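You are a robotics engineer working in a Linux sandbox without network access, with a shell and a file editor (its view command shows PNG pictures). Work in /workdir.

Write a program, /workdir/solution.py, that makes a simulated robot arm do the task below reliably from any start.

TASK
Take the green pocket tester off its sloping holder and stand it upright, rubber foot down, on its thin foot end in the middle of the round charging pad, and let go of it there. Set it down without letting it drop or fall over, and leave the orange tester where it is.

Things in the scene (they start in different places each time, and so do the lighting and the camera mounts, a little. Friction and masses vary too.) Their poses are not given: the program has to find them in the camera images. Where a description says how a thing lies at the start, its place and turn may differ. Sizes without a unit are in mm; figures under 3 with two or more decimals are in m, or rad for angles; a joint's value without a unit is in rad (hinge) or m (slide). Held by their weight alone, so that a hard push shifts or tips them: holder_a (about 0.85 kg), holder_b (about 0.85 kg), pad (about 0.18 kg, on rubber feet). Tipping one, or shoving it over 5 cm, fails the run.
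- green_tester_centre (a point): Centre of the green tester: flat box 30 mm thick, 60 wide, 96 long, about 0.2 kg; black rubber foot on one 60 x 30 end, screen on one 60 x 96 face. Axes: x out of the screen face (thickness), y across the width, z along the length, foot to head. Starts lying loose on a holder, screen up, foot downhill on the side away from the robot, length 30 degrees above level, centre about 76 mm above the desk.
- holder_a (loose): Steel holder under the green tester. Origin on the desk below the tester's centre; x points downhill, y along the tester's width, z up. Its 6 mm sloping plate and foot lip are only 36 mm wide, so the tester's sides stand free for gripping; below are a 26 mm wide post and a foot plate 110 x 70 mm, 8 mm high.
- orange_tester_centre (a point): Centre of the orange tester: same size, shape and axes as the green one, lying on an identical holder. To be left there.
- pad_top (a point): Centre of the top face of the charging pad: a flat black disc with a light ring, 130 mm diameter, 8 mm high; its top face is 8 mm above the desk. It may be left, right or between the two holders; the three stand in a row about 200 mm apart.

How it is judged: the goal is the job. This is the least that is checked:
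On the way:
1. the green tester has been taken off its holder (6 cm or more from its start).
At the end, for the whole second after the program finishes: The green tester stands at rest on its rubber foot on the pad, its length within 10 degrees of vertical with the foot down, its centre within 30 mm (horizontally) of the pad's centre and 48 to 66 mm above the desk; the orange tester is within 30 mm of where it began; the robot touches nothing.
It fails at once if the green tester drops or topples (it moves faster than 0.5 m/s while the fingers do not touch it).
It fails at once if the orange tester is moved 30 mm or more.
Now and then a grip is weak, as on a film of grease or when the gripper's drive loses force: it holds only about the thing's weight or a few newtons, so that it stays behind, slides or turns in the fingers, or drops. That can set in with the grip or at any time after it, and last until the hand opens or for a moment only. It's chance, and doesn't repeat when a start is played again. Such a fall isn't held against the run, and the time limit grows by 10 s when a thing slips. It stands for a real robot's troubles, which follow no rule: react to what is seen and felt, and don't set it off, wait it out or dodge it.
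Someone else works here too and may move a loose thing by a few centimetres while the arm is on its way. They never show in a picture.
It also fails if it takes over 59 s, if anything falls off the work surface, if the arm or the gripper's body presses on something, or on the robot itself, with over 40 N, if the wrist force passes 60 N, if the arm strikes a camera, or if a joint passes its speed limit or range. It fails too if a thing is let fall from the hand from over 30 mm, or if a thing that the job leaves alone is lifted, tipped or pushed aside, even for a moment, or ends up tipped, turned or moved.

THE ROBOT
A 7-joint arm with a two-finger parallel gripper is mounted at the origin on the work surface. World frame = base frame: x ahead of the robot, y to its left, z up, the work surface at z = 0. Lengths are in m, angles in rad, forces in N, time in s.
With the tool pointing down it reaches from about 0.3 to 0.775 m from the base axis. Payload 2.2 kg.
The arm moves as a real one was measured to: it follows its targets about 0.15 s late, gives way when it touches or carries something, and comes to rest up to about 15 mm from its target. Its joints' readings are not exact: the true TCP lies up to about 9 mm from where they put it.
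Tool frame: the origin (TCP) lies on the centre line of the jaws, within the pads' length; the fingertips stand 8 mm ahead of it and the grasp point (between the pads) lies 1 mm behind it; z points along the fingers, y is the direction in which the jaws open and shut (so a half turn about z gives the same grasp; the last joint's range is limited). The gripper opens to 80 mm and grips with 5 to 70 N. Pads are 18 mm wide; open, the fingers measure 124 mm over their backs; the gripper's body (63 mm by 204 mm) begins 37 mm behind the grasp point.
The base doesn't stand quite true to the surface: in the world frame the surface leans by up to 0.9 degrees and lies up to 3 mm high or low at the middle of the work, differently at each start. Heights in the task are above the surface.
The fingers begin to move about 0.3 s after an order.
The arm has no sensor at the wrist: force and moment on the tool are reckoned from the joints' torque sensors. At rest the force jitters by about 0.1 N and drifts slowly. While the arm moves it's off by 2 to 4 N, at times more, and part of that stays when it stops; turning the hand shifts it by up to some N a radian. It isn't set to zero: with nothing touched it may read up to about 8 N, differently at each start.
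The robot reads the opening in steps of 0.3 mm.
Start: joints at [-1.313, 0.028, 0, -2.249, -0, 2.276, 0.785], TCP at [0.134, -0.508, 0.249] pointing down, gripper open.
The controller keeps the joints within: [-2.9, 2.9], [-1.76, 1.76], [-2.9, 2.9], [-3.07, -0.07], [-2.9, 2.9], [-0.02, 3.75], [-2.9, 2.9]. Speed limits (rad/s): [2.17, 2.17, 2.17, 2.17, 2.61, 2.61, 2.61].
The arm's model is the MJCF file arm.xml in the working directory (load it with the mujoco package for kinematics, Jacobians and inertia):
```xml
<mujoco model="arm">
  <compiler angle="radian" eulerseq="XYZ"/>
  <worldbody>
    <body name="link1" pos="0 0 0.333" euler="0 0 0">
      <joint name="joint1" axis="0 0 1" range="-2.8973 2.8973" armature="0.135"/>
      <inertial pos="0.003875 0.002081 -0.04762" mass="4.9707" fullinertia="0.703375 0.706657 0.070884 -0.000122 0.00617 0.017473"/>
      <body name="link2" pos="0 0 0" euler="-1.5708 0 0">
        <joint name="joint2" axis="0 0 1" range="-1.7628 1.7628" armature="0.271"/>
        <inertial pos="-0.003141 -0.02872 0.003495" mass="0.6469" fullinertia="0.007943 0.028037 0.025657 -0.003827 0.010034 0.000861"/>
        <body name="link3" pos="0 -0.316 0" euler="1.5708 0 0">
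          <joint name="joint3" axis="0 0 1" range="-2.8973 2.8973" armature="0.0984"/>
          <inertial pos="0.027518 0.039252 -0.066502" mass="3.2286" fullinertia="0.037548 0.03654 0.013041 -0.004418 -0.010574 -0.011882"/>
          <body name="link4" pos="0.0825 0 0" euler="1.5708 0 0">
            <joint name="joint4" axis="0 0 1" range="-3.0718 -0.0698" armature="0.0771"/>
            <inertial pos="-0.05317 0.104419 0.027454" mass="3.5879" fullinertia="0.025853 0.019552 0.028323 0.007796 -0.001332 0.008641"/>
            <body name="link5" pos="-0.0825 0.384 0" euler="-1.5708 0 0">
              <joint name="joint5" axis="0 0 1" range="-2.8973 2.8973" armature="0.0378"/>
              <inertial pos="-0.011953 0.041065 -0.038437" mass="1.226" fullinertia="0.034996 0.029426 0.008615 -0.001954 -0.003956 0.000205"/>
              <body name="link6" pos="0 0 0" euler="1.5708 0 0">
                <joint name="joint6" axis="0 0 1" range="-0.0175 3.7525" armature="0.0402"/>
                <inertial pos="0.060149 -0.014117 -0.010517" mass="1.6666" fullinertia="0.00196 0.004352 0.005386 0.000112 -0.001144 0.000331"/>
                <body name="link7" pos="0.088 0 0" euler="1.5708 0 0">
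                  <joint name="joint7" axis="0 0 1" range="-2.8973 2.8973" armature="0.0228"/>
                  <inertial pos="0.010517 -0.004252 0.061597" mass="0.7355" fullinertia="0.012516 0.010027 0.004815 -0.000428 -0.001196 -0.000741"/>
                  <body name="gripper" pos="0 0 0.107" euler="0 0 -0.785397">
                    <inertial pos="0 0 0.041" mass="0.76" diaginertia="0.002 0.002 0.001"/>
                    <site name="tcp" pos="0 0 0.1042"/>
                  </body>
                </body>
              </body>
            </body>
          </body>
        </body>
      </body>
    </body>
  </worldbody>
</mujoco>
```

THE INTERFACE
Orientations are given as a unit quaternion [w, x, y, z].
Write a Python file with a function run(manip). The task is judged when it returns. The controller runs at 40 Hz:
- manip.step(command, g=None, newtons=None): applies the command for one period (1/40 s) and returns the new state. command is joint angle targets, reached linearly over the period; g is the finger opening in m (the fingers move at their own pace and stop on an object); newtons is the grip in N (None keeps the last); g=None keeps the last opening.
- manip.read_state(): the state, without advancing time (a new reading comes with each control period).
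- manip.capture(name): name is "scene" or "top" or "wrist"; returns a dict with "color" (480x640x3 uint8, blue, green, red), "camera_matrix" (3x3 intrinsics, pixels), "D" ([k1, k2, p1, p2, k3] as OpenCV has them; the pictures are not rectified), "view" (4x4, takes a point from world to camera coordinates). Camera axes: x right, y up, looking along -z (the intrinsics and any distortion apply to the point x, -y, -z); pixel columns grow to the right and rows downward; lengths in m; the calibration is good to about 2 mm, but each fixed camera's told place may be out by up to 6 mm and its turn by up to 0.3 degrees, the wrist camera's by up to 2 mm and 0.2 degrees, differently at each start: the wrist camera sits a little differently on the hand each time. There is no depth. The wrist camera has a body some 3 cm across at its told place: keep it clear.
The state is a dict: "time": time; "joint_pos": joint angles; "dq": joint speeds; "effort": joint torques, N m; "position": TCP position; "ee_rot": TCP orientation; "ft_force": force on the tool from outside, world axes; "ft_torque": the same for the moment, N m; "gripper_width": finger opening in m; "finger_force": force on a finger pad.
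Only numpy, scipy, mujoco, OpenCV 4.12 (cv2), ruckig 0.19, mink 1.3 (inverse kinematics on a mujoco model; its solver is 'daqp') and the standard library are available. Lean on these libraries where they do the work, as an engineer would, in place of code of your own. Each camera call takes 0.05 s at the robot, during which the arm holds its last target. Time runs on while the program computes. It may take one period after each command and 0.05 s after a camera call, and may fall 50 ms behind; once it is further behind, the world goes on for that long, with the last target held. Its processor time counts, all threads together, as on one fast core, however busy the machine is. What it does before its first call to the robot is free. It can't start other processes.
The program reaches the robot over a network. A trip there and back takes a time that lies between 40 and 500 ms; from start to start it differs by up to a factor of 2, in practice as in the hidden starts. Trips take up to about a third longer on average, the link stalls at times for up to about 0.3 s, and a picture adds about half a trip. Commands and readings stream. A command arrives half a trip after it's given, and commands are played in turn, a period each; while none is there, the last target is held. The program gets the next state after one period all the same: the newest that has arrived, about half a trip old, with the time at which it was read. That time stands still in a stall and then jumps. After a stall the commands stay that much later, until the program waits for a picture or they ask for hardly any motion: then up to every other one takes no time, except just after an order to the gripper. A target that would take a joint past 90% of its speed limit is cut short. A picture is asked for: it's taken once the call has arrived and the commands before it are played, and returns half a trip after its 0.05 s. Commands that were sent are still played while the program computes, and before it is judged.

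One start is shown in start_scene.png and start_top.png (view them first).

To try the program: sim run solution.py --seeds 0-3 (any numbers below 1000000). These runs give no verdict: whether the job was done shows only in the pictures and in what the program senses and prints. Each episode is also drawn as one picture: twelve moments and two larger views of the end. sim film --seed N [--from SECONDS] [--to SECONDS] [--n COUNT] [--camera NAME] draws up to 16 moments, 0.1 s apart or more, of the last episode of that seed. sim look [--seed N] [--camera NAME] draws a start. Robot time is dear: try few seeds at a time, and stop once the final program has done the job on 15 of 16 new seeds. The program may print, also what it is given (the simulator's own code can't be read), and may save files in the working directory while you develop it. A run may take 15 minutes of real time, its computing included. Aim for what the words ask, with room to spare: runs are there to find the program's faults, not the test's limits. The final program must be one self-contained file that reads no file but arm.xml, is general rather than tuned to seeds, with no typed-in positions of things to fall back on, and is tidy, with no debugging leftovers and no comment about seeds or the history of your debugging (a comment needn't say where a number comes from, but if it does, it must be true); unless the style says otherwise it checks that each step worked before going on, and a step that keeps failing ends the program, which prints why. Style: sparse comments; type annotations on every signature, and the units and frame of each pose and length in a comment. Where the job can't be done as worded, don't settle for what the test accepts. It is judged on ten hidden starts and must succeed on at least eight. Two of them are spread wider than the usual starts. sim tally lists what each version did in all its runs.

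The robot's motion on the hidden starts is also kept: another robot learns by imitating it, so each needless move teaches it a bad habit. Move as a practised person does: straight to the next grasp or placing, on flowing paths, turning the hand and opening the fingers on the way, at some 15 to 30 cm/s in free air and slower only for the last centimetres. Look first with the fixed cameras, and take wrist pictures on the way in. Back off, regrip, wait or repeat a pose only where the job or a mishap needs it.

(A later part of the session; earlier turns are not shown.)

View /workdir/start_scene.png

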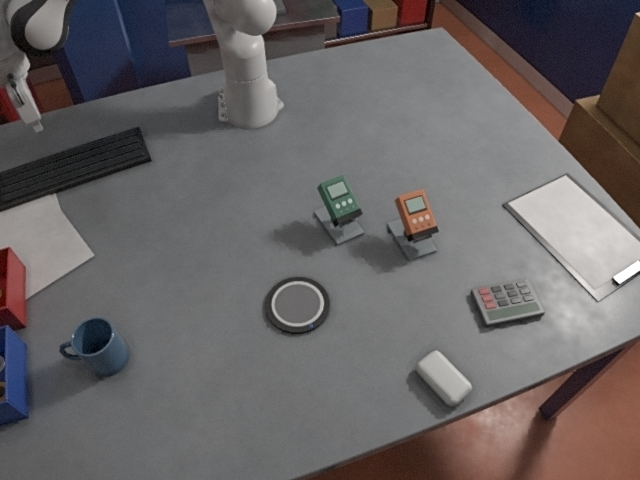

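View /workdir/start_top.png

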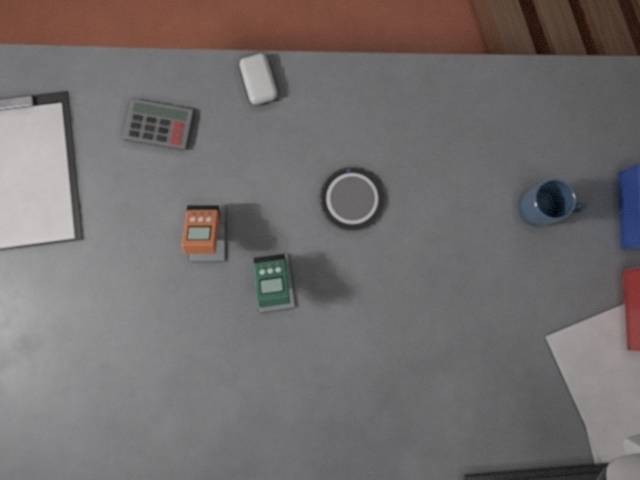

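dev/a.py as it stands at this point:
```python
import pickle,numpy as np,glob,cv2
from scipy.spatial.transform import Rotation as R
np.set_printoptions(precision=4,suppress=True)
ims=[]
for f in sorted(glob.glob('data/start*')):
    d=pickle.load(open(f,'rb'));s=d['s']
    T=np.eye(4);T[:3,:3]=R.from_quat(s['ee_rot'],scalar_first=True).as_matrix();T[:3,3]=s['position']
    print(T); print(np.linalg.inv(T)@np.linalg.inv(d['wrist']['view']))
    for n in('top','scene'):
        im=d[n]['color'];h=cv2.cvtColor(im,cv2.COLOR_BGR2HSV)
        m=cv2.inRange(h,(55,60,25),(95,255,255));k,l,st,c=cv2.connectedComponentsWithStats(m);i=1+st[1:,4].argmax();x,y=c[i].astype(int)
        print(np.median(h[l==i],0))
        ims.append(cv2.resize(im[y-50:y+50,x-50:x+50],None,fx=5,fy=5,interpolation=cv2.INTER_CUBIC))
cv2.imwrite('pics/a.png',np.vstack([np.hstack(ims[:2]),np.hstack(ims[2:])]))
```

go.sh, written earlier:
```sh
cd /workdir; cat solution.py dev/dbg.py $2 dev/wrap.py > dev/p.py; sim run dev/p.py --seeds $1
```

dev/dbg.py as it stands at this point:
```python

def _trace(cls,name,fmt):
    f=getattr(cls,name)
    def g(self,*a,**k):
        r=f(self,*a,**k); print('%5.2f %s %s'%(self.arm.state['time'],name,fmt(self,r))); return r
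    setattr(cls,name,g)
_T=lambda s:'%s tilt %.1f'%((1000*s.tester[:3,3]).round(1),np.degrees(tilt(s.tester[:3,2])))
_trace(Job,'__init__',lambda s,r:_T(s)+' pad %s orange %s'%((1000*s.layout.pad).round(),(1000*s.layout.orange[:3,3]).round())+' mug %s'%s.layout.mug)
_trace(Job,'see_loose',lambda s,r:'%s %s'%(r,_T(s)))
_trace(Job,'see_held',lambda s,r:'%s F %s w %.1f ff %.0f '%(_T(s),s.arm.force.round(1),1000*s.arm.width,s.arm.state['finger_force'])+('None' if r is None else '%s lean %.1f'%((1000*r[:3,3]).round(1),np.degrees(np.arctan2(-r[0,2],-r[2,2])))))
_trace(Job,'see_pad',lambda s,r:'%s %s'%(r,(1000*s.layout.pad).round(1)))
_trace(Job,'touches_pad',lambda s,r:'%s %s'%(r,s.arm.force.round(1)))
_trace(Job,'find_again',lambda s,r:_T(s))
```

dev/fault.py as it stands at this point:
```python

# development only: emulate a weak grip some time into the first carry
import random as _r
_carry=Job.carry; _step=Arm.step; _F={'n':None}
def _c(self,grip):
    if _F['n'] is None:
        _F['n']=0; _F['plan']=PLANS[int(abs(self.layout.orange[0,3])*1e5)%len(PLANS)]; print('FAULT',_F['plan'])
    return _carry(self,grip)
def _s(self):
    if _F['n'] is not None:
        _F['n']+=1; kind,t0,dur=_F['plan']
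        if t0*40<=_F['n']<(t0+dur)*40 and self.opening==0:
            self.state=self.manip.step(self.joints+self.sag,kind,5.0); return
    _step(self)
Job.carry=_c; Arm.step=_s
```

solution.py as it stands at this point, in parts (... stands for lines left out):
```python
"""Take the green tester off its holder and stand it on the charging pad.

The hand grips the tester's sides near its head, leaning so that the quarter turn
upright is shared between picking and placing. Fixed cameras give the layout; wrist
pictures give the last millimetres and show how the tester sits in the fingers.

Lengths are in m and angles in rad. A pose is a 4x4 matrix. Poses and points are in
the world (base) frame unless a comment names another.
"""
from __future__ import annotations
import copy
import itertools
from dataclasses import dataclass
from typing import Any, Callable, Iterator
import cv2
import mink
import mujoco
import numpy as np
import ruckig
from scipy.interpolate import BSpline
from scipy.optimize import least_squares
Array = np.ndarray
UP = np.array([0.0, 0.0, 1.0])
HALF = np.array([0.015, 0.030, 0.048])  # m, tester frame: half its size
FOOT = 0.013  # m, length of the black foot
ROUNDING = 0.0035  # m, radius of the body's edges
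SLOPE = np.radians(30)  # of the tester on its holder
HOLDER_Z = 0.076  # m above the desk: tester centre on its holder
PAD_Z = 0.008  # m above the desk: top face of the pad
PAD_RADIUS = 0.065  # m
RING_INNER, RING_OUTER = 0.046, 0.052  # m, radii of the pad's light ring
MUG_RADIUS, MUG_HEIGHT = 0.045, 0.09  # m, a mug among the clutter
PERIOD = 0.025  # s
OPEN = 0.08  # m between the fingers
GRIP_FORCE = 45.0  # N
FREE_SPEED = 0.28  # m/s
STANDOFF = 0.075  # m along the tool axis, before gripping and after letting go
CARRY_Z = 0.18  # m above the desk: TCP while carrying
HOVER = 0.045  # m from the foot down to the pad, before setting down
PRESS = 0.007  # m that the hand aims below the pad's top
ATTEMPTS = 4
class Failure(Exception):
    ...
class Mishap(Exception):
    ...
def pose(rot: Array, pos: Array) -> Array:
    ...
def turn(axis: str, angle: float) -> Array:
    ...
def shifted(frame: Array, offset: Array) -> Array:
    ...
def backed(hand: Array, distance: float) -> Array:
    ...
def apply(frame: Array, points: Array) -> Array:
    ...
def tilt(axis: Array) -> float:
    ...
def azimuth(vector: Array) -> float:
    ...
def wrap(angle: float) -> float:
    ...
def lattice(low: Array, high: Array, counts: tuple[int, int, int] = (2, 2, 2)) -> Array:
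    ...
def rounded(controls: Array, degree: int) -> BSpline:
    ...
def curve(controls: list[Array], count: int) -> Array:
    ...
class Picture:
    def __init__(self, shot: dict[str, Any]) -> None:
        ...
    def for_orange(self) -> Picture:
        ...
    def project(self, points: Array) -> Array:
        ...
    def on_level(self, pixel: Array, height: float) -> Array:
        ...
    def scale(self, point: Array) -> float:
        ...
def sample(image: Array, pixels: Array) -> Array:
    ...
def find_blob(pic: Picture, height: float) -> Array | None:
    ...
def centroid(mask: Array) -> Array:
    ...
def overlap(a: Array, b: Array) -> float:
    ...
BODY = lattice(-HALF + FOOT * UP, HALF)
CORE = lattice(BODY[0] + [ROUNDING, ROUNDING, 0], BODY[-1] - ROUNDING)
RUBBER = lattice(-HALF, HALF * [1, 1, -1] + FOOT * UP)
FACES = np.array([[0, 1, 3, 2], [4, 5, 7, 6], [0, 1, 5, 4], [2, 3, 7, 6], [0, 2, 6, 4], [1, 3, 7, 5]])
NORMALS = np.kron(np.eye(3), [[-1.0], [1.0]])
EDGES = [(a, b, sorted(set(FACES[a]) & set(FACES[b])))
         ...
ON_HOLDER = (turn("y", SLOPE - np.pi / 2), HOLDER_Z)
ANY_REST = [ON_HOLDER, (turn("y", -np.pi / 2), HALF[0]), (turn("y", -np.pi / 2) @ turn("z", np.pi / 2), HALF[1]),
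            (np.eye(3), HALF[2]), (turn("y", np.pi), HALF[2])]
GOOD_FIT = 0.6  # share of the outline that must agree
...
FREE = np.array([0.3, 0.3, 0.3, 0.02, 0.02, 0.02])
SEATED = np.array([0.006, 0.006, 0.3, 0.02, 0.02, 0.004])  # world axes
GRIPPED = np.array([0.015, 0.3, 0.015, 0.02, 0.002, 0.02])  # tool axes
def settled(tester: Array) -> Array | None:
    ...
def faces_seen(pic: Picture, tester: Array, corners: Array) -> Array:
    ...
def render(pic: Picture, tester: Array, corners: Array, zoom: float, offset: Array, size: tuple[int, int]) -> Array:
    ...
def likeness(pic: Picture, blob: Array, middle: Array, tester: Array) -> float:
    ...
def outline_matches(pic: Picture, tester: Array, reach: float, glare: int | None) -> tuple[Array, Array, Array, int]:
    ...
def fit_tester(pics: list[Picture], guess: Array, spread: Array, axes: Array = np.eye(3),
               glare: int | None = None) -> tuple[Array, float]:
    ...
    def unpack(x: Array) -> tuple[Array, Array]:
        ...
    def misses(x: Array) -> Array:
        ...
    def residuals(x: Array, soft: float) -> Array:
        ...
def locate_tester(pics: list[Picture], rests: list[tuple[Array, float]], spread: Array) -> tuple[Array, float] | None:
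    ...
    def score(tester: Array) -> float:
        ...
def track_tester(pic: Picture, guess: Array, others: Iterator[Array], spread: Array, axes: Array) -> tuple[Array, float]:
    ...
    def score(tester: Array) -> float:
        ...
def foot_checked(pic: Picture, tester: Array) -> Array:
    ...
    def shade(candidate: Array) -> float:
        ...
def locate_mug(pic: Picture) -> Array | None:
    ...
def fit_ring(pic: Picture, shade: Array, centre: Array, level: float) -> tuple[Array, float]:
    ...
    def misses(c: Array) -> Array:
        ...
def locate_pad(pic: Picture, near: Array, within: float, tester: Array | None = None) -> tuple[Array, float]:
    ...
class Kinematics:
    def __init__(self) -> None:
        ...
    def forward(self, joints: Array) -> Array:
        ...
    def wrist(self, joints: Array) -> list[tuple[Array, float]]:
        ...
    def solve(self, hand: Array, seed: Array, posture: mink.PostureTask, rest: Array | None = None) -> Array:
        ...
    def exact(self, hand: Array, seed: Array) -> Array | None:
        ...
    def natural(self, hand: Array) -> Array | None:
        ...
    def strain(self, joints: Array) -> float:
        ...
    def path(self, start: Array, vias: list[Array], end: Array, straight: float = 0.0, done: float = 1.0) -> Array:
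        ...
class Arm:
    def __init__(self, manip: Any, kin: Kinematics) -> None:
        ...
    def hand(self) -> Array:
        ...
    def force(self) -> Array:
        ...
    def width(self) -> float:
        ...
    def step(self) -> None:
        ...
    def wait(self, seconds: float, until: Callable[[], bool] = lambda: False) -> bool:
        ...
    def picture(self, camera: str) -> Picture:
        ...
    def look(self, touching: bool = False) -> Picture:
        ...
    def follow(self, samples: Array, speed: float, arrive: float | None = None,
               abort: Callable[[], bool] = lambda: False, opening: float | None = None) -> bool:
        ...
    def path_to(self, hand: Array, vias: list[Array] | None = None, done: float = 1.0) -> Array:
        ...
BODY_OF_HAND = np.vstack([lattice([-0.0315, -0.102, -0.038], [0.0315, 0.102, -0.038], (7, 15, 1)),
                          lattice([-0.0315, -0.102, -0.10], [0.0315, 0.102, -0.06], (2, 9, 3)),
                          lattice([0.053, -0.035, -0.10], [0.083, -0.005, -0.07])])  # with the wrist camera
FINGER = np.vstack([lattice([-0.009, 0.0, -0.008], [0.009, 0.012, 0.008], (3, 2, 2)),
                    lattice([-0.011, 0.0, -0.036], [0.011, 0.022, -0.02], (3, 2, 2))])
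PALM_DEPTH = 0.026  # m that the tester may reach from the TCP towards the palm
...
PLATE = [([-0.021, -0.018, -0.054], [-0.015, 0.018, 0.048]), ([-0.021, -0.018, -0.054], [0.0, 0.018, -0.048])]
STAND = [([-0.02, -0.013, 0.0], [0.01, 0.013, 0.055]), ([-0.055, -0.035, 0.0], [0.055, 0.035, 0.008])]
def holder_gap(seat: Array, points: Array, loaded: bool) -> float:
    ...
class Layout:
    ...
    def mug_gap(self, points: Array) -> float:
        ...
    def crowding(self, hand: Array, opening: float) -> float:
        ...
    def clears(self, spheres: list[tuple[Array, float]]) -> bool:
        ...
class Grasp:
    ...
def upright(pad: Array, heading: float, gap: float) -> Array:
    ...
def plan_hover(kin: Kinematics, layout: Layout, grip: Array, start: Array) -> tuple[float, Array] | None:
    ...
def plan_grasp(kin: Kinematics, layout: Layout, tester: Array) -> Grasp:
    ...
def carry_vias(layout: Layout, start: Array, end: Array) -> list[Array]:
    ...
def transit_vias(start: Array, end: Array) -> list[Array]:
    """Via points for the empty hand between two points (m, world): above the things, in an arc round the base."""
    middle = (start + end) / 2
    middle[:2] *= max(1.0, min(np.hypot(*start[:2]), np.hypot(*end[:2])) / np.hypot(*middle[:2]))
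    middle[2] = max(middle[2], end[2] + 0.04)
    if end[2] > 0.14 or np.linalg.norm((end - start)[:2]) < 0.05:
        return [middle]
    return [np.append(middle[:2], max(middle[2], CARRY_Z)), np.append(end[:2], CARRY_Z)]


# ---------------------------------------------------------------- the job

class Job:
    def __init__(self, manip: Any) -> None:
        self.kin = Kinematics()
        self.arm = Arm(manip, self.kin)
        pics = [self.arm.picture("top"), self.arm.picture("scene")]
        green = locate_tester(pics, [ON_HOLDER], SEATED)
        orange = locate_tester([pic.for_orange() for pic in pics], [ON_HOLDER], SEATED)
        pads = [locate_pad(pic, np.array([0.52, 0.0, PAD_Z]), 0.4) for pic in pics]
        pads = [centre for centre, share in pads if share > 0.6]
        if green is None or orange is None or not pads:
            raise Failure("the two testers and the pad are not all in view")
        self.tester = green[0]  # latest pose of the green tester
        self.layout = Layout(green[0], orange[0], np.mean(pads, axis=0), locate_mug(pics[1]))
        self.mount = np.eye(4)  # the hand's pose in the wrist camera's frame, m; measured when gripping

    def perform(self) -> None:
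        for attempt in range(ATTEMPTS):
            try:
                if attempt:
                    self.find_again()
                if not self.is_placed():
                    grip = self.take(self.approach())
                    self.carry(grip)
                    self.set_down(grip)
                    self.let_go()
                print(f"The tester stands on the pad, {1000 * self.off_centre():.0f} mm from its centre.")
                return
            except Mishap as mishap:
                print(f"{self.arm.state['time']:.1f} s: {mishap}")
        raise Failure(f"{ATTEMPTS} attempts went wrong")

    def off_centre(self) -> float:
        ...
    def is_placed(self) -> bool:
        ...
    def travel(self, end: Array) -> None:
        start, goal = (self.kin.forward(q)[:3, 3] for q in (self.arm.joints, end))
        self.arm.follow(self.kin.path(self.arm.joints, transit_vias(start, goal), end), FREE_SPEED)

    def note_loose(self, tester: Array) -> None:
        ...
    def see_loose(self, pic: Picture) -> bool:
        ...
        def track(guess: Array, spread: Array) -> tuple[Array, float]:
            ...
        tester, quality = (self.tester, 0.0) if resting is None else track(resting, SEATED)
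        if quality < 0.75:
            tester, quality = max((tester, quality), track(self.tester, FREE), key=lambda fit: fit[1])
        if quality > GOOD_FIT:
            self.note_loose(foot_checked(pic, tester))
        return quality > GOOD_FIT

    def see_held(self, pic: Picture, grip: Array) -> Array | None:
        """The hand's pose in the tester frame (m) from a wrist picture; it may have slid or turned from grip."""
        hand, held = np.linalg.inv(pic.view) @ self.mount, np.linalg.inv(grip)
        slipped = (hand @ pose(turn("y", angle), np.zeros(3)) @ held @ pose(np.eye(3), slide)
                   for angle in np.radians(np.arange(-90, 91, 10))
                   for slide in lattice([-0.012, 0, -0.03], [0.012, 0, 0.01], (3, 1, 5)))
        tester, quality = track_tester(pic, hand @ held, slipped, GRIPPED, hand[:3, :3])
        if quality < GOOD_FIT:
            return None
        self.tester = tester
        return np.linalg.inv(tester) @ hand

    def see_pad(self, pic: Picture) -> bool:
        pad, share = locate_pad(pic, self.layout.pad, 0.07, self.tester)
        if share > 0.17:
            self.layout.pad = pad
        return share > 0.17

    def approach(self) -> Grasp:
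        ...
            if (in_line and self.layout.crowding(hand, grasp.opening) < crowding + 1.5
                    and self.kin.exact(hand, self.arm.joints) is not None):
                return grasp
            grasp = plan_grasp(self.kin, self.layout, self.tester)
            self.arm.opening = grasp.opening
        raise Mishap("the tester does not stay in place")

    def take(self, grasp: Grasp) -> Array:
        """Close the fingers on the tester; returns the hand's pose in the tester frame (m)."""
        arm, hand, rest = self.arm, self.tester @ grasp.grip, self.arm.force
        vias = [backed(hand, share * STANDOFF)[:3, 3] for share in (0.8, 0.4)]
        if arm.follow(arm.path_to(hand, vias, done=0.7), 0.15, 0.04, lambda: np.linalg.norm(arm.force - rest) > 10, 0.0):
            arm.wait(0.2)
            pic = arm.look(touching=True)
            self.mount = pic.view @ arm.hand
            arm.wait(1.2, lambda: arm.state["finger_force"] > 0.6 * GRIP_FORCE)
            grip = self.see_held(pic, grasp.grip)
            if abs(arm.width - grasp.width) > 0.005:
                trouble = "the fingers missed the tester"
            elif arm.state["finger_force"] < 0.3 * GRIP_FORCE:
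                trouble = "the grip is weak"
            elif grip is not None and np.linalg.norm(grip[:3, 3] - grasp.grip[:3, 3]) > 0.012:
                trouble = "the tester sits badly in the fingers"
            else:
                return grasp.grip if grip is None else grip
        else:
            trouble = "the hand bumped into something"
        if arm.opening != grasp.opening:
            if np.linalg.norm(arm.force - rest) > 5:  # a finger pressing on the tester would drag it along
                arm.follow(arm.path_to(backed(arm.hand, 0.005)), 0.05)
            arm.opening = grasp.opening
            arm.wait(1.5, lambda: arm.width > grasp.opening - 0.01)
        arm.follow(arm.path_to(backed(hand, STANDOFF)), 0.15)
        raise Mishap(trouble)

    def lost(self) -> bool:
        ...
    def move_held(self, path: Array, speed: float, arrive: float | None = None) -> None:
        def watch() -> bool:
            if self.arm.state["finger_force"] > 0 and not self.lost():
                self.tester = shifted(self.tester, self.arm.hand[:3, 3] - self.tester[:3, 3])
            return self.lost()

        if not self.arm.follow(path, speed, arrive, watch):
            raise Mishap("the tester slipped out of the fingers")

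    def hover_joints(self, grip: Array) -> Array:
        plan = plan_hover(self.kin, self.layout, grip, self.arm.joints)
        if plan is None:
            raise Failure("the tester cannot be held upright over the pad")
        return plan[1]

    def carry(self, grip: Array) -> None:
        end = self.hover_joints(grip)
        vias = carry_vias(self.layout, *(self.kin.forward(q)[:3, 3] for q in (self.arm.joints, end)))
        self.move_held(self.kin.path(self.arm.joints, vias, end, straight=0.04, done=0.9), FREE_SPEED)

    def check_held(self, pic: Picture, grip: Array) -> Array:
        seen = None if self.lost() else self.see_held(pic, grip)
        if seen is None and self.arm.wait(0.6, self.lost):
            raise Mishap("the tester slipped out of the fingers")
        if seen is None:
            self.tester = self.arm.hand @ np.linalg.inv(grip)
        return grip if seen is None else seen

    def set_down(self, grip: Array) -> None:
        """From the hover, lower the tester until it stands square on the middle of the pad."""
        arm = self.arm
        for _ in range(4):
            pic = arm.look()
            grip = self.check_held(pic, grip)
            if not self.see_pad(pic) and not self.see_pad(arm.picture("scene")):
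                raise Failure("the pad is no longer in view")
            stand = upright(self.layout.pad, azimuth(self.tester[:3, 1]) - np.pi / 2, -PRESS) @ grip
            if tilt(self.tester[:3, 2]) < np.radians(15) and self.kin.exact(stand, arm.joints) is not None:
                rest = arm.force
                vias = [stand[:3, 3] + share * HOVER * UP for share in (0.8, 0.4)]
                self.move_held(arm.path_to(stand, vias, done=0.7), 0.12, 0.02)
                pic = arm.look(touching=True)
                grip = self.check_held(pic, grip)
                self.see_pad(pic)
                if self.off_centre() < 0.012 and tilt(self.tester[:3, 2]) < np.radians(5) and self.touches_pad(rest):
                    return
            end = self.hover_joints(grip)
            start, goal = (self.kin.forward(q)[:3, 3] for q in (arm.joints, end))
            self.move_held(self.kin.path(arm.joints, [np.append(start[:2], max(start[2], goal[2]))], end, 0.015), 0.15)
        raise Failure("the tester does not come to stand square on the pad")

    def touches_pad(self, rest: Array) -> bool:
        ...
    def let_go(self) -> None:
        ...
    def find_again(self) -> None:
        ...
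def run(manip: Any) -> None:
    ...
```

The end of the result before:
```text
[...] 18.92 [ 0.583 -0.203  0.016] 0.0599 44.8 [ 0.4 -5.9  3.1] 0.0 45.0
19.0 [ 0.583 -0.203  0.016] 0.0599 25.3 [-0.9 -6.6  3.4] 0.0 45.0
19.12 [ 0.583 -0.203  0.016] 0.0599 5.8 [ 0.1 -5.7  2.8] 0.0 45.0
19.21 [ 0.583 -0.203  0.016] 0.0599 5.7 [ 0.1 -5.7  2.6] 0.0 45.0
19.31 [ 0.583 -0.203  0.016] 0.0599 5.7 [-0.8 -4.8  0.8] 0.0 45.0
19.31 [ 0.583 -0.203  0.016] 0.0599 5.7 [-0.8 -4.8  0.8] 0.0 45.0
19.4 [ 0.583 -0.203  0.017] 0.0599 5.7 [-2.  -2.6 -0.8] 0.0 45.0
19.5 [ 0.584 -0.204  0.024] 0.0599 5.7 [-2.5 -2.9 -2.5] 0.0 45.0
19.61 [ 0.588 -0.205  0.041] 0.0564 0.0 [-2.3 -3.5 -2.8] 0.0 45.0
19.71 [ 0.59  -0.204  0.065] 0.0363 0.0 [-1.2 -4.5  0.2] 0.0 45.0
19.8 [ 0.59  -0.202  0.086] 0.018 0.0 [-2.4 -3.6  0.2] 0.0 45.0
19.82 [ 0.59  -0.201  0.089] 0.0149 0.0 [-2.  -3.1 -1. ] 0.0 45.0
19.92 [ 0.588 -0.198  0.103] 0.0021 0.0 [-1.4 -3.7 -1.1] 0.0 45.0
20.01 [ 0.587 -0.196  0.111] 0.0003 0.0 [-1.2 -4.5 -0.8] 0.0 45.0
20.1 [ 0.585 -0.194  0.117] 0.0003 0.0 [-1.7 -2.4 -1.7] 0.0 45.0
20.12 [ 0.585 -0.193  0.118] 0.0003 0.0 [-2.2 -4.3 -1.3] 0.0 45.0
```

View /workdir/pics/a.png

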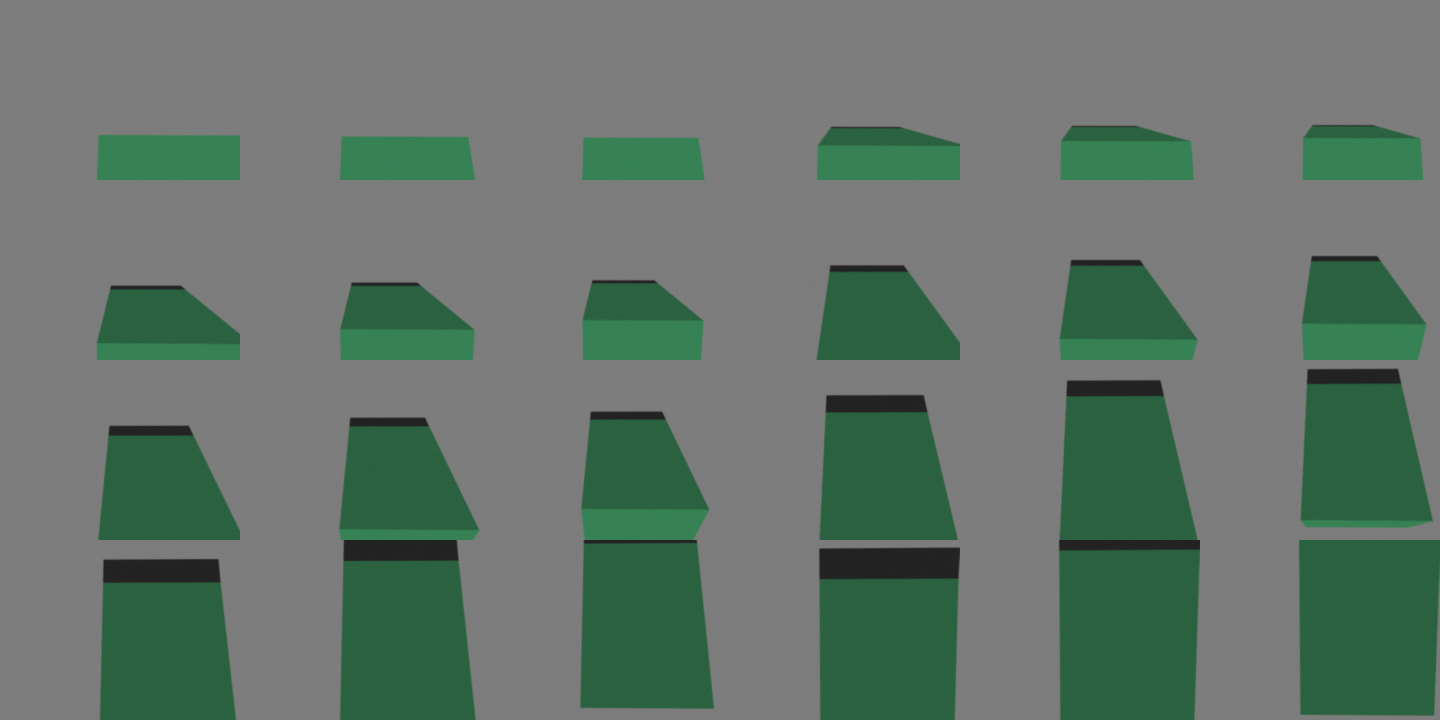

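```bash
cd /workdir; python - <<'E'
s=open('solution.py').read()
def rep(a,b):
    global s
    assert s.count(a)>=1,a
    s=s.replace(a,b)
def between(a,b,new):
    global s
    i=s.index(a);j=s.index(b,i);s=s[:i]+new+s[j:]
rep("leaning so that the quarter turn\nupright is shared","leaning so that the turn\nupright is shared")
between("    middle[2] = max(middle[2], end[2] + 0.04)","\n\n# ---------------------------------------------------------------- the job",'''    if np.linalg.norm((end - start)[:2]) < 0.05:
        return [middle + 0.02 * UP]
    middle[2] = max(middle[2], CARRY_Z + 0.02)
    rise, fall = ([np.append(p[:2], CARRY_Z)] if p[2] < 0.13 else [] for p in (start, end))
    return [*rise, middle, *fall]
''')
rep("transit_vias(start, goal), end), FREE","transit_vias(start, goal), end, done=0.9), FREE")
rep('''        self.mount = np.eye(4)''','''        self.grip = np.eye(4)  # the hand's pose in the held tester's frame, m
        self.mount = np.eye(4)''')
rep('''                    grip = self.take(self.approach())
                    self.carry(grip)
                    self.set_down(grip)
''','''                    self.take(self.approach())
                    self.carry()
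                    self.set_down()
''')
between("    def see_held(","        slipped = (",'''    def see_held(self, pic: Picture) -> bool:
        """Update the grip from a wrist picture: the tester may have slid or turned in the fingers."""
        hand, held = np.linalg.inv(pic.view) @ self.mount, np.linalg.inv(self.grip)
''')
between("        if quality < GOOD_FIT:\n            return None","    def see_pad",'''        self.tester = tester if quality > GOOD_FIT else hand @ held
        self.grip = np.linalg.inv(self.tester) @ hand
        return quality > GOOD_FIT

''')
rep('''    def take(self, grasp: Grasp) -> Array:
        """Close the fingers on the tester; returns the hand's pose in the tester frame (m)."""''','''    def take(self, grasp: Grasp) -> None:
        """Move in from the standoff and close the fingers on the tester."""''')
rep('''        if arm.follow(arm.path_to(hand, vias, done=0.7), 0.15, 0.04, lambda: np.linalg.norm(arm.force - rest) > 10, 0.0):
''','''        path = arm.path_to(hand, vias, done=0.7)
        if arm.follow(path, 0.15, 0.04, abort=lambda: np.linalg.norm(arm.force - rest) > 10, opening=0.0):
''')
rep('''            self.mount = pic.view @ arm.hand
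''','''            self.mount, self.grip = pic.view @ arm.hand, grasp.grip
            self.see_held(pic)
''')
rep("            grip = self.see_held(pic, grasp.grip)\n","")
rep("elif grip is not None and np.linalg.norm(grip[:3, 3]","elif np.linalg.norm(self.grip[:3, 3]")
rep("return grasp.grip if grip is None else grip","return")
rep("self.tester = shifted(self.tester, self.arm.hand[:3, 3] - self.tester[:3, 3])","self.tester = self.arm.hand @ np.linalg.inv(self.grip)")
rep("hover_joints(self, grip: Array)","hover_joints(self)");rep("self.hover_joints(grip)","self.hover_joints()");rep("plan_hover(self.kin, self.layout, grip, self.arm","plan_hover(self.kin, self.layout, self.grip, self.arm")
rep("def carry(self, grip: Array)","def carry(self)");rep("def set_down(self, grip: Array)","def set_down(self)")
between("    def check_held(","    def set_down",'''    def check_held(self, pic: Picture) -> None:
        if self.lost() or (not self.see_held(pic) and self.arm.wait(0.6, self.lost)):
            raise Mishap("the tester slipped out of the fingers")

''')
rep("grip = self.check_held(pic, grip)","self.check_held(pic)")
between("            stand = upright(self.layout.pad, azimuth","                rest = arm.force",'''            stand = upright(self.layout.pad, azimuth(self.tester[:3, 1]) - np.pi / 2, -PRESS) @ self.grip
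            below = np.append(arm.hand[:2, 3], stand[2, 3])  # m, world: where the hand was meant to go
            clear = self.layout.crowding(stand, OPEN) < self.layout.crowding(pose(stand[:3, :3], below), OPEN) + 1.5
            if clear and tilt(self.tester[:3, 2]) < np.radians(15) and self.kin.exact(stand, arm.joints) is not None:
''')
open('solution.py','w').write(s)
s=open('dev/dbg.py').read().replace("""('None' if r is None else '%s lean %.1f'%((1000*r[:3,3]).round(1),np.degrees(np.arctan2(-r[0,2],-r[2,2]))))""","""'%s %s lean %.1f'%(r,(1000*s.grip[:3,3]).round(1),np.degrees(tilt(-s.grip[:3,2])))""");open('dev/dbg.py','w').write(s)
for f in('dev/fault.py',):
    s=open(f).read().replace("(self,grip)","(self)");open(f,'w').write(s)
E
sed -n '/^# -* the job/,$p' solution.py; awk 'length>120{print FILENAME": "FNR" "length}' solution.py; sh dev/go.sh 16-19
```

```text
# ---------------------------------------------------------------- the job

class Job:
    def __init__(self, manip: Any) -> None:
        self.kin = Kinematics()
        self.arm = Arm(manip, self.kin)
        pics = [self.arm.picture("top"), self.arm.picture("scene")]
        green = locate_tester(pics, [ON_HOLDER], SEATED)
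        orange = locate_tester([pic.for_orange() for pic in pics], [ON_HOLDER], SEATED)
        pads = [locate_pad(pic, np.array([0.52, 0.0, PAD_Z]), 0.4) for pic in pics]
        pads = [centre for centre, share in pads if share > 0.6]
        if green is None or orange is None or not pads:
            raise Failure("the two testers and the pad are not all in view")
        self.tester = green[0]  # latest pose of the green tester
        self.layout = Layout(green[0], orange[0], np.mean(pads, axis=0), locate_mug(pics[1]))
        self.grip = np.eye(4)  # the hand's pose in the held tester's frame, m
        self.mount = np.eye(4)  # the hand's pose in the wrist camera's frame, m; measured when gripping

    def perform(self) -> None:
        for attempt in range(ATTEMPTS):
            try:
                if attempt:
                    self.find_again()
                if not self.is_placed():
                    self.take(self.approach())
                    self.carry()
                    self.set_down()
                    self.let_go()
                print(f"The tester stands on the pad, {1000 * self.off_centre():.0f} mm from its centre.")
                return
            except Mishap as mishap:
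                print(f"{self.arm.state['time']:.1f} s: {mishap}")
        raise Failure(f"{ATTEMPTS} attempts went wrong")

    def off_centre(self) -> float:
        """Horizontal distance (m) from the tester's centre to the pad's."""
        return float(np.linalg.norm((self.tester[:3, 3] - self.layout.pad)[:2]))

    def is_placed(self) -> bool:
        return self.off_centre() < 0.018 and tilt(self.tester[:3, 2]) < np.radians(8)

    def travel(self, end: Array) -> None:
        start, goal = (self.kin.forward(q)[:3, 3] for q in (self.arm.joints, end))
        self.arm.follow(self.kin.path(self.arm.joints, transit_vias(start, goal), end, done=0.9), FREE_SPEED)

    def note_loose(self, tester: Array) -> None:
        self.tester = tester
        lowest = apply(tester, lattice(-HALF, HALF))[:, 2].min()
        self.layout.desk = min(lowest, 0.005) if lowest < 0.02 else 0.0

    def see_loose(self, pic: Picture) -> bool:
        """Update the pose of the loose tester, which may have been moved, from a wrist picture."""
        def track(guess: Array, spread: Array) -> tuple[Array, float]:
            offsets = lattice([-0.06, -0.06, 0], [0.06, 0.06, 0], (9, 9, 1))
            moved = (pose(turn("z", angle) @ guess[:3, :3], guess[:3, 3] + offset)
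                     for angle in (-0.25, 0.0, 0.25) for offset in offsets)
            return track_tester(pic, guess, moved, spread, np.eye(3))

        resting = settled(self.tester)
        tester, quality = (self.tester, 0.0) if resting is None else track(resting, SEATED)
        if quality < 0.75:
            tester, quality = max((tester, quality), track(self.tester, FREE), key=lambda fit: fit[1])
        if quality > GOOD_FIT:
            self.note_loose(foot_checked(pic, tester))
        return quality > GOOD_FIT

    def see_held(self, pic: Picture) -> bool:
        """Update the grip from a wrist picture: the tester may have slid or turned in the fingers."""
        hand, held = np.linalg.inv(pic.view) @ self.mount, np.linalg.inv(self.grip)
        slipped = (hand @ pose(turn("y", angle), np.zeros(3)) @ held @ pose(np.eye(3), slide)
                   for angle in np.radians(np.arange(-90, 91, 10))
                   for slide in lattice([-0.012, 0, -0.03], [0.012, 0, 0.01], (3, 1, 5)))
        tester, quality = track_tester(pic, hand @ held, slipped, GRIPPED, hand[:3, :3])
        self.tester = tester if quality > GOOD_FIT else hand @ held
        self.grip = np.linalg.inv(self.tester) @ hand
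        return quality > GOOD_FIT

    def see_pad(self, pic: Picture) -> bool:
        pad, share = locate_pad(pic, self.layout.pad, 0.07, self.tester)
        if share > 0.17:
            self.layout.pad = pad
        return share > 0.17

    def approach(self) -> Grasp:
        """Go to the standoff and find the tester from there."""
        grasp = plan_grasp(self.kin, self.layout, self.tester)
        self.arm.opening = grasp.opening
        for _ in range(3):
            self.travel(grasp.ready)
            expected = self.tester
            crowding = self.layout.crowding(expected @ grasp.grip, grasp.opening)
            if not self.see_loose(self.arm.look()):
                raise Mishap("the tester is not where it was seen")
            shift = self.tester[:3, 3] - expected[:3, 3]
            if expected is self.layout.seat:
                self.layout.seat = self.tester.copy()
                if np.linalg.norm(shift) < 0.018:  # a calibration error, which the neighbour shares
                    self.layout.orange = shifted(self.layout.orange, shift)
            hand = self.tester @ grasp.grip
            in_line = np.linalg.norm(shift) < 0.05 and np.abs(self.tester - expected).max() < 0.35
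            if (in_line and self.layout.crowding(hand, grasp.opening) < crowding + 1.5
                    and self.kin.exact(hand, self.arm.joints) is not None):
                return grasp
            grasp = plan_grasp(self.kin, self.layout, self.tester)
            self.arm.opening = grasp.opening
        raise Mishap("the tester does not stay in place")

    def take(self, grasp: Grasp) -> None:
        """Move in from the standoff and close the fingers on the tester."""
        arm, hand, rest = self.arm, self.tester @ grasp.grip, self.arm.force
        vias = [backed(hand, share * STANDOFF)[:3, 3] for share in (0.8, 0.4)]
        path = arm.path_to(hand, vias, done=0.7)
        if arm.follow(path, 0.15, 0.04, abort=lambda: np.linalg.norm(arm.force - rest) > 10, opening=0.0):
            arm.wait(0.2)
            pic = arm.look(touching=True)
            self.mount, self.grip = pic.view @ arm.hand, grasp.grip
            self.see_held(pic)
            arm.wait(1.2, lambda: arm.state["finger_force"] > 0.6 * GRIP_FORCE)
            if abs(arm.width - grasp.width) > 0.005:
                trouble = "the fingers missed the tester"
            elif arm.state["finger_force"] < 0.3 * GRIP_FORCE:
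                trouble = "the grip is weak"
            elif np.linalg.norm(self.grip[:3, 3] - grasp.grip[:3, 3]) > 0.012:
                trouble = "the tester sits badly in the fingers"
            else:
                return
        else:
            trouble = "the hand bumped into something"
        if arm.opening != grasp.opening:
            if np.linalg.norm(arm.force - rest) > 5:  # a finger pressing on the tester would drag it along
                arm.follow(arm.path_to(backed(arm.hand, 0.005)), 0.05)
            arm.opening = grasp.opening
            arm.wait(1.5, lambda: arm.width > grasp.opening - 0.01)
        arm.follow(arm.path_to(backed(hand, STANDOFF)), 0.15)
        raise Mishap(trouble)

    def lost(self) -> bool:
        return self.arm.width < 0.02

    def move_held(self, path: Array, speed: float, arrive: float | None = None) -> None:
        def watch() -> bool:
            if self.arm.state["finger_force"] > 0 and not self.lost():
                self.tester = self.arm.hand @ np.linalg.inv(self.grip)
            return self.lost()

        if not self.arm.follow(path, speed, arrive, watch):
            raise Mishap("the tester slipped out of the fingers")

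    def hover_joints(self) -> Array:
        plan = plan_hover(self.kin, self.layout, self.grip, self.arm.joints)
        if plan is None:
            raise Failure("the tester cannot be held upright over the pad")
        return plan[1]

    def carry(self) -> None:
        end = self.hover_joints()
        vias = carry_vias(self.layout, *(self.kin.forward(q)[:3, 3] for q in (self.arm.joints, end)))
        self.move_held(self.kin.path(self.arm.joints, vias, end, straight=0.04, done=0.9), FREE_SPEED)

    def check_held(self, pic: Picture) -> None:
        if self.lost() or (not self.see_held(pic) and self.arm.wait(0.6, self.lost)):
            raise Mishap("the tester slipped out of the fingers")

    def set_down(self) -> None:
        """From the hover, lower the tester until it stands square on the middle of the pad."""
        arm = self.arm
        for _ in range(4):
            pic = arm.look()
            self.check_held(pic)
            if not self.see_pad(pic) and not self.see_pad(arm.picture("scene")):
                raise Failure("the pad is no longer in view")
            stand = upright(self.layout.pad, azimuth(self.tester[:3, 1]) - np.pi / 2, -PRESS) @ self.grip
            below = np.append(arm.hand[:2, 3], stand[2, 3])  # m, world: where the hand was meant to go
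            clear = self.layout.crowding(stand, OPEN) < self.layout.crowding(pose(stand[:3, :3], below), OPEN) + 1.5
            if clear and tilt(self.tester[:3, 2]) < np.radians(15) and self.kin.exact(stand, arm.joints) is not None:
                rest = arm.force
                vias = [stand[:3, 3] + share * HOVER * UP for share in (0.8, 0.4)]
                self.move_held(arm.path_to(stand, vias, done=0.7), 0.12, 0.02)
                pic = arm.look(touching=True)
                self.check_held(pic)
                self.see_pad(pic)
                if self.off_centre() < 0.012 and tilt(self.tester[:3, 2]) < np.radians(5) and self.touches_pad(rest):
                    return
            end = self.hover_joints()
            start, goal = (self.kin.forward(q)[:3, 3] for q in (arm.joints, end))
            self.move_held(self.kin.path(arm.joints, [np.append(start[:2], max(start[2], goal[2]))], end, 0.015), 0.15)
        raise Failure("the tester does not come to stand square on the pad")

    def touches_pad(self, rest: Array) -> bool:
        """Whether the pad bears the tester, feeling further down if need be; rest is the force (N) in free air."""
        arm = self.arm
        gap = self.tester[2, 3] - HALF[2] - self.layout.pad[2]  # m
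        for _ in range(4):
            push = arm.force[2] - rest[2]
            if push > 7 or gap < 0.001 * (1 + push):  # the wider the gap looks, the more force must be felt
                return True
            before = arm.hand[2, 3]
            self.move_held(arm.path_to(shifted(self.kin.forward(arm.joints), -(max(gap, 0) + 0.003) * UP)), 0.02)
            arm.look(touching=True)
            gap -= before - arm.hand[2, 3]
        return False

    def let_go(self) -> None:
        arm, held = self.arm, self.arm.width
        arm.opening = OPEN
        if not arm.wait(2.0, lambda: arm.width > held + 0.006):
            raise Failure("the fingers do not open")
        arm.follow(arm.path_to(backed(self.kin.forward(arm.joints), STANDOFF + PRESS)), 0.18)
        pic = arm.look()
        seen = self.see_loose(pic)
        self.see_pad(pic)
        if not (seen and self.is_placed()):
            raise Mishap("the tester is not seen standing on the middle of the pad")

    def find_again(self) -> None:
        """Look down on where the tester was last, with the wrist and scene cameras."""
        arm = self.arm
        arm.opening = OPEN
        for _ in range(3):
            facing = turn("z", azimuth(self.tester[:3, 3]))
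            radius = np.clip(np.hypot(*self.tester[:2, 3]) - 0.05, 0.38, 0.65)
            joints = self.kin.natural(pose(facing @ turn("y", -0.3) @ turn("x", np.pi), facing @ [radius, 0, 0.24]))
            if joints is None:
                raise Failure("the tester is out of reach")
            self.travel(joints)
            close = arm.look()
            found = locate_tester([close, arm.picture("scene")], ANY_REST, FREE)
            if found is None:
                found = locate_tester([arm.picture("top")], ANY_REST, FREE)
            if found is None:
                break
            aimed_at = self.tester[:2, 3]
            self.note_loose(foot_checked(close, found[0]))
            if found[1] > GOOD_FIT and np.linalg.norm(self.tester[:2, 3] - aimed_at) < 0.09:
                self.see_pad(close)
                return
        raise Failure("the green tester cannot be found again")


def run(manip: Any) -> None:
    cv2.setNumThreads(1)
    try:
        Job(manip).perform()
    except Failure as failure:
        print(f"Stopped: {failure}.")
solution.py: 342 121
solution.py: 403 124
solution.py: 459 121
seed 16: ran (16.99 s, 0.49 s of it while the program computed)
  peaks (forces smoothed over 0.04 s; joint_speed as a share of its limit): {'wrist_N': 15.36, 'joint_speed': 0.38}; upsets: ['pad was moved 20 mm at 9.7 s']
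  printed:
     0.56 __init__ [409.4 332.   71.8] tilt 60.0 pad [643. -93.   8.] orange [511.   9.  74.] mug [ 0.6733 -0.4363  0.045 ]
     5.42 see_loose True [412.2 332.7  82.6] tilt 60.0
     7.41 see_held [410.6 332.5  82.5] tilt 60.0 F [4.  2.9 2.5] w 59.9 ff 45 True [ 4.  -1.  24.1] lean 45.7
    10.97 see_held [639.9 -96.6  97.3] tilt 2.0 F [ 0.8  3.9 -1. ] w 59.9 ff 45 True [ 4.3 -0.8 24.4] lean 46.0
    10.97 see_pad False [642.7 -92.6   8. ]
    11.28 see_pad True [666.6 -92.3   8. ]
    13.20 see_held [669.3 -92.2  68.8] tilt 1.6 F [-1.8  7.8 14.7] w 59.9 ff 45 True [ 4.3 -0.8 24.1] lean 46.1
    13.20 see_pad True [ 672.4 -101.    22.1]
    13.20 touches_pad True [-1.8  7.8 14.7]
    15.51 see_loose True [668.8 -94.6  69.6] tilt 1.1
    15.51 see_pad True [ 671.7 -102.3   24.1]
    The tester stands on the pad, 8 mm from its centre.
    /workdir/data/run_218111_621.pkl
seed 17: ran (14.83 s, 0.36 s of it while the program computed)
  peaks (forces smoothed over 0.04 s; joint_speed as a share of its limit): {'wrist_N': 4.78, 'joint_speed': 0.52}
  printed:
     0.40 __init__ [ 575.4 -269.2   72.4] tilt 60.0 pad [445.  35.   8.] orange [544. 154.  73.] mug [ 0.6671 -0.3893  0.045 ]
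     3.86 see_loose True [ 580.9 -271.9   80.5] tilt 60.6
     5.71 see_held [ 580.9 -271.2   80.5] tilt 59.2 F [-2.5  0.2 -0.6] w 59.9 ff 45 True [ 3.4 -2.  27.8] lean 23.8
     8.62 see_held [449.4  36.7 101.4] tilt 1.7 F [-0.4 -0.9 -1.3] w 59.9 ff 45 True [ 3.6 -0.9 27.1] lean 24.8
     8.62 see_pad True [457.4  27.   15.1]
     9.85 see_held [461.   32.1 107.1] tilt 2.7 F [-0.2 -2.2 -5.3] w 59.9 ff 45 True [ 3.7 -0.9 27.2] lean 24.9
     9.85 see_pad True [457.2  27.2  15. ]
    11.53 see_held [452.2  28.7  62.8] tilt 1.9 F [-0.1 -1.7  1. ] w 59.9 ff 45 True [ 3.8 -0.9 27. ] lean 25.0
    11.53 see_pad True [456.6  28.   14.5]
    11.53 touches_pad True [-0.1 -1.7  1. ]
    13.47 see_loose True [452.5  27.6  61.5] tilt 0.6
    13.47 see_pad True [457.7  25.5  14.5]
    The tester stands on the pad, 6 mm from its centre.
    /workdir/data/run_218107_29904.pkl
seed 18: ran (14.55 s, 0.4 s of it while the program computed)
  peaks (forces smoothed over 0.04 s; joint_speed as a share of its limit): {'wrist_N': 8.48, 'joint_speed': 0.46}; upsets: ['pad was moved 35 mm at 7.3 s']
  printed:
     0.53 __init__ [ 615.6 -278.7   73.4] tilt 60.0 pad [679. -34.   8.] orange [556. 163.  73.] mug [ 0.7041 -0.418   0.045 ]
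     3.89 see_loose True [ 616.  -280.7   84.7] tilt 60.6
     5.78 see_held [ 614.9 -279.8   84.4] tilt 60.2 F [-1.8 -6.6  0.3] w 59.9 ff 45 True [ 4.1 -0.5 25.6] lean 35.4
     8.62 see_held [676.3 -43.1  86.9] tilt 4.9 F [-1.5 -1.6  0.2] w 59.9 ff 45 True [ 4.3 -0.1 25.2] lean 36.7
     8.62 see_pad True [711.8 -30.9  18.5]
    10.50 see_held [708.2 -33.1  66.4] tilt 0.5 F [-4.5 -2.3  5.9] w 59.9 ff 45 True [ 4.2 -0.1 25. ] lean 36.9
    10.50 see_pad True [710.4 -29.5  17.8]
    10.50 touches_pad True [-4.5 -2.3  5.9]
    13.07 see_loose True [707.7 -35.3  63.1] tilt 0.5
    13.07 see_pad True [710.8 -31.6  16.1]
    The tester stands on the pad, 5 mm from its centre.
    /workdir/data/run_218110_9326.pkl
seed 19: ran (15.35 s, 0.42 s of it while the program computed)
  peaks (forces smoothed over 0.04 s; joint_speed as a share of its limit): {'wrist_N': 4.25, 'joint_speed': 0.45}
  printed:
     0.58 __init__ [605.1  -2.   74.4] tilt 60.0 pad [ 575. -185.    8.] orange [521. 189.  74.] mug [ 0.6607 -0.4299  0.045 ]
     4.68 see_loose True [609.5  -3.   80.5] tilt 60.4
     6.63 see_held [607.9  -2.8  80.2] tilt 59.1 F [-3.8 -2.8  1.9] w 60.2 ff 45 True [ 4.5 -2.9 23.9] lean 34.2
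     9.52 see_held [ 572.2 -186.9   94.3] tilt 2.7 F [-2.8 -2.3 -0.7] w 60.2 ff 45 True [ 5.2 -1.4 23.6] lean 35.7
     9.52 see_pad True [ 580.4 -199.3   14.5]
    11.30 see_held [ 578.2 -199.6   61.1] tilt 0.3 F [-3.3 -0.6  3.4] w 60.2 ff 44 True [ 4.9 -1.4 23.4] lean 35.6
    11.30 see_pad True [ 578.2 -198.6   13. ]
    11.30 touches_pad True [-3.3 -0.6  3.4]
    13.87 see_loose True [ 578.1 -200.2   59.5] tilt 0.7
    13.87 see_pad True [ 578.1 -200.6   12.7]
    The tester stands on the pad, 0 mm from its centre.
    /workdir/data/run_218114_24255.pkl
seed 16 drawn, picture: /workdir/pics/film_26_16.png
seed 17 drawn, picture: /workdir/pics/film_26_17.png
seed 18 drawn, picture: /workdir/pics/film_26_18.png
seed 19 drawn, picture: /workdir/pics/film_26_19.png
4 run
```

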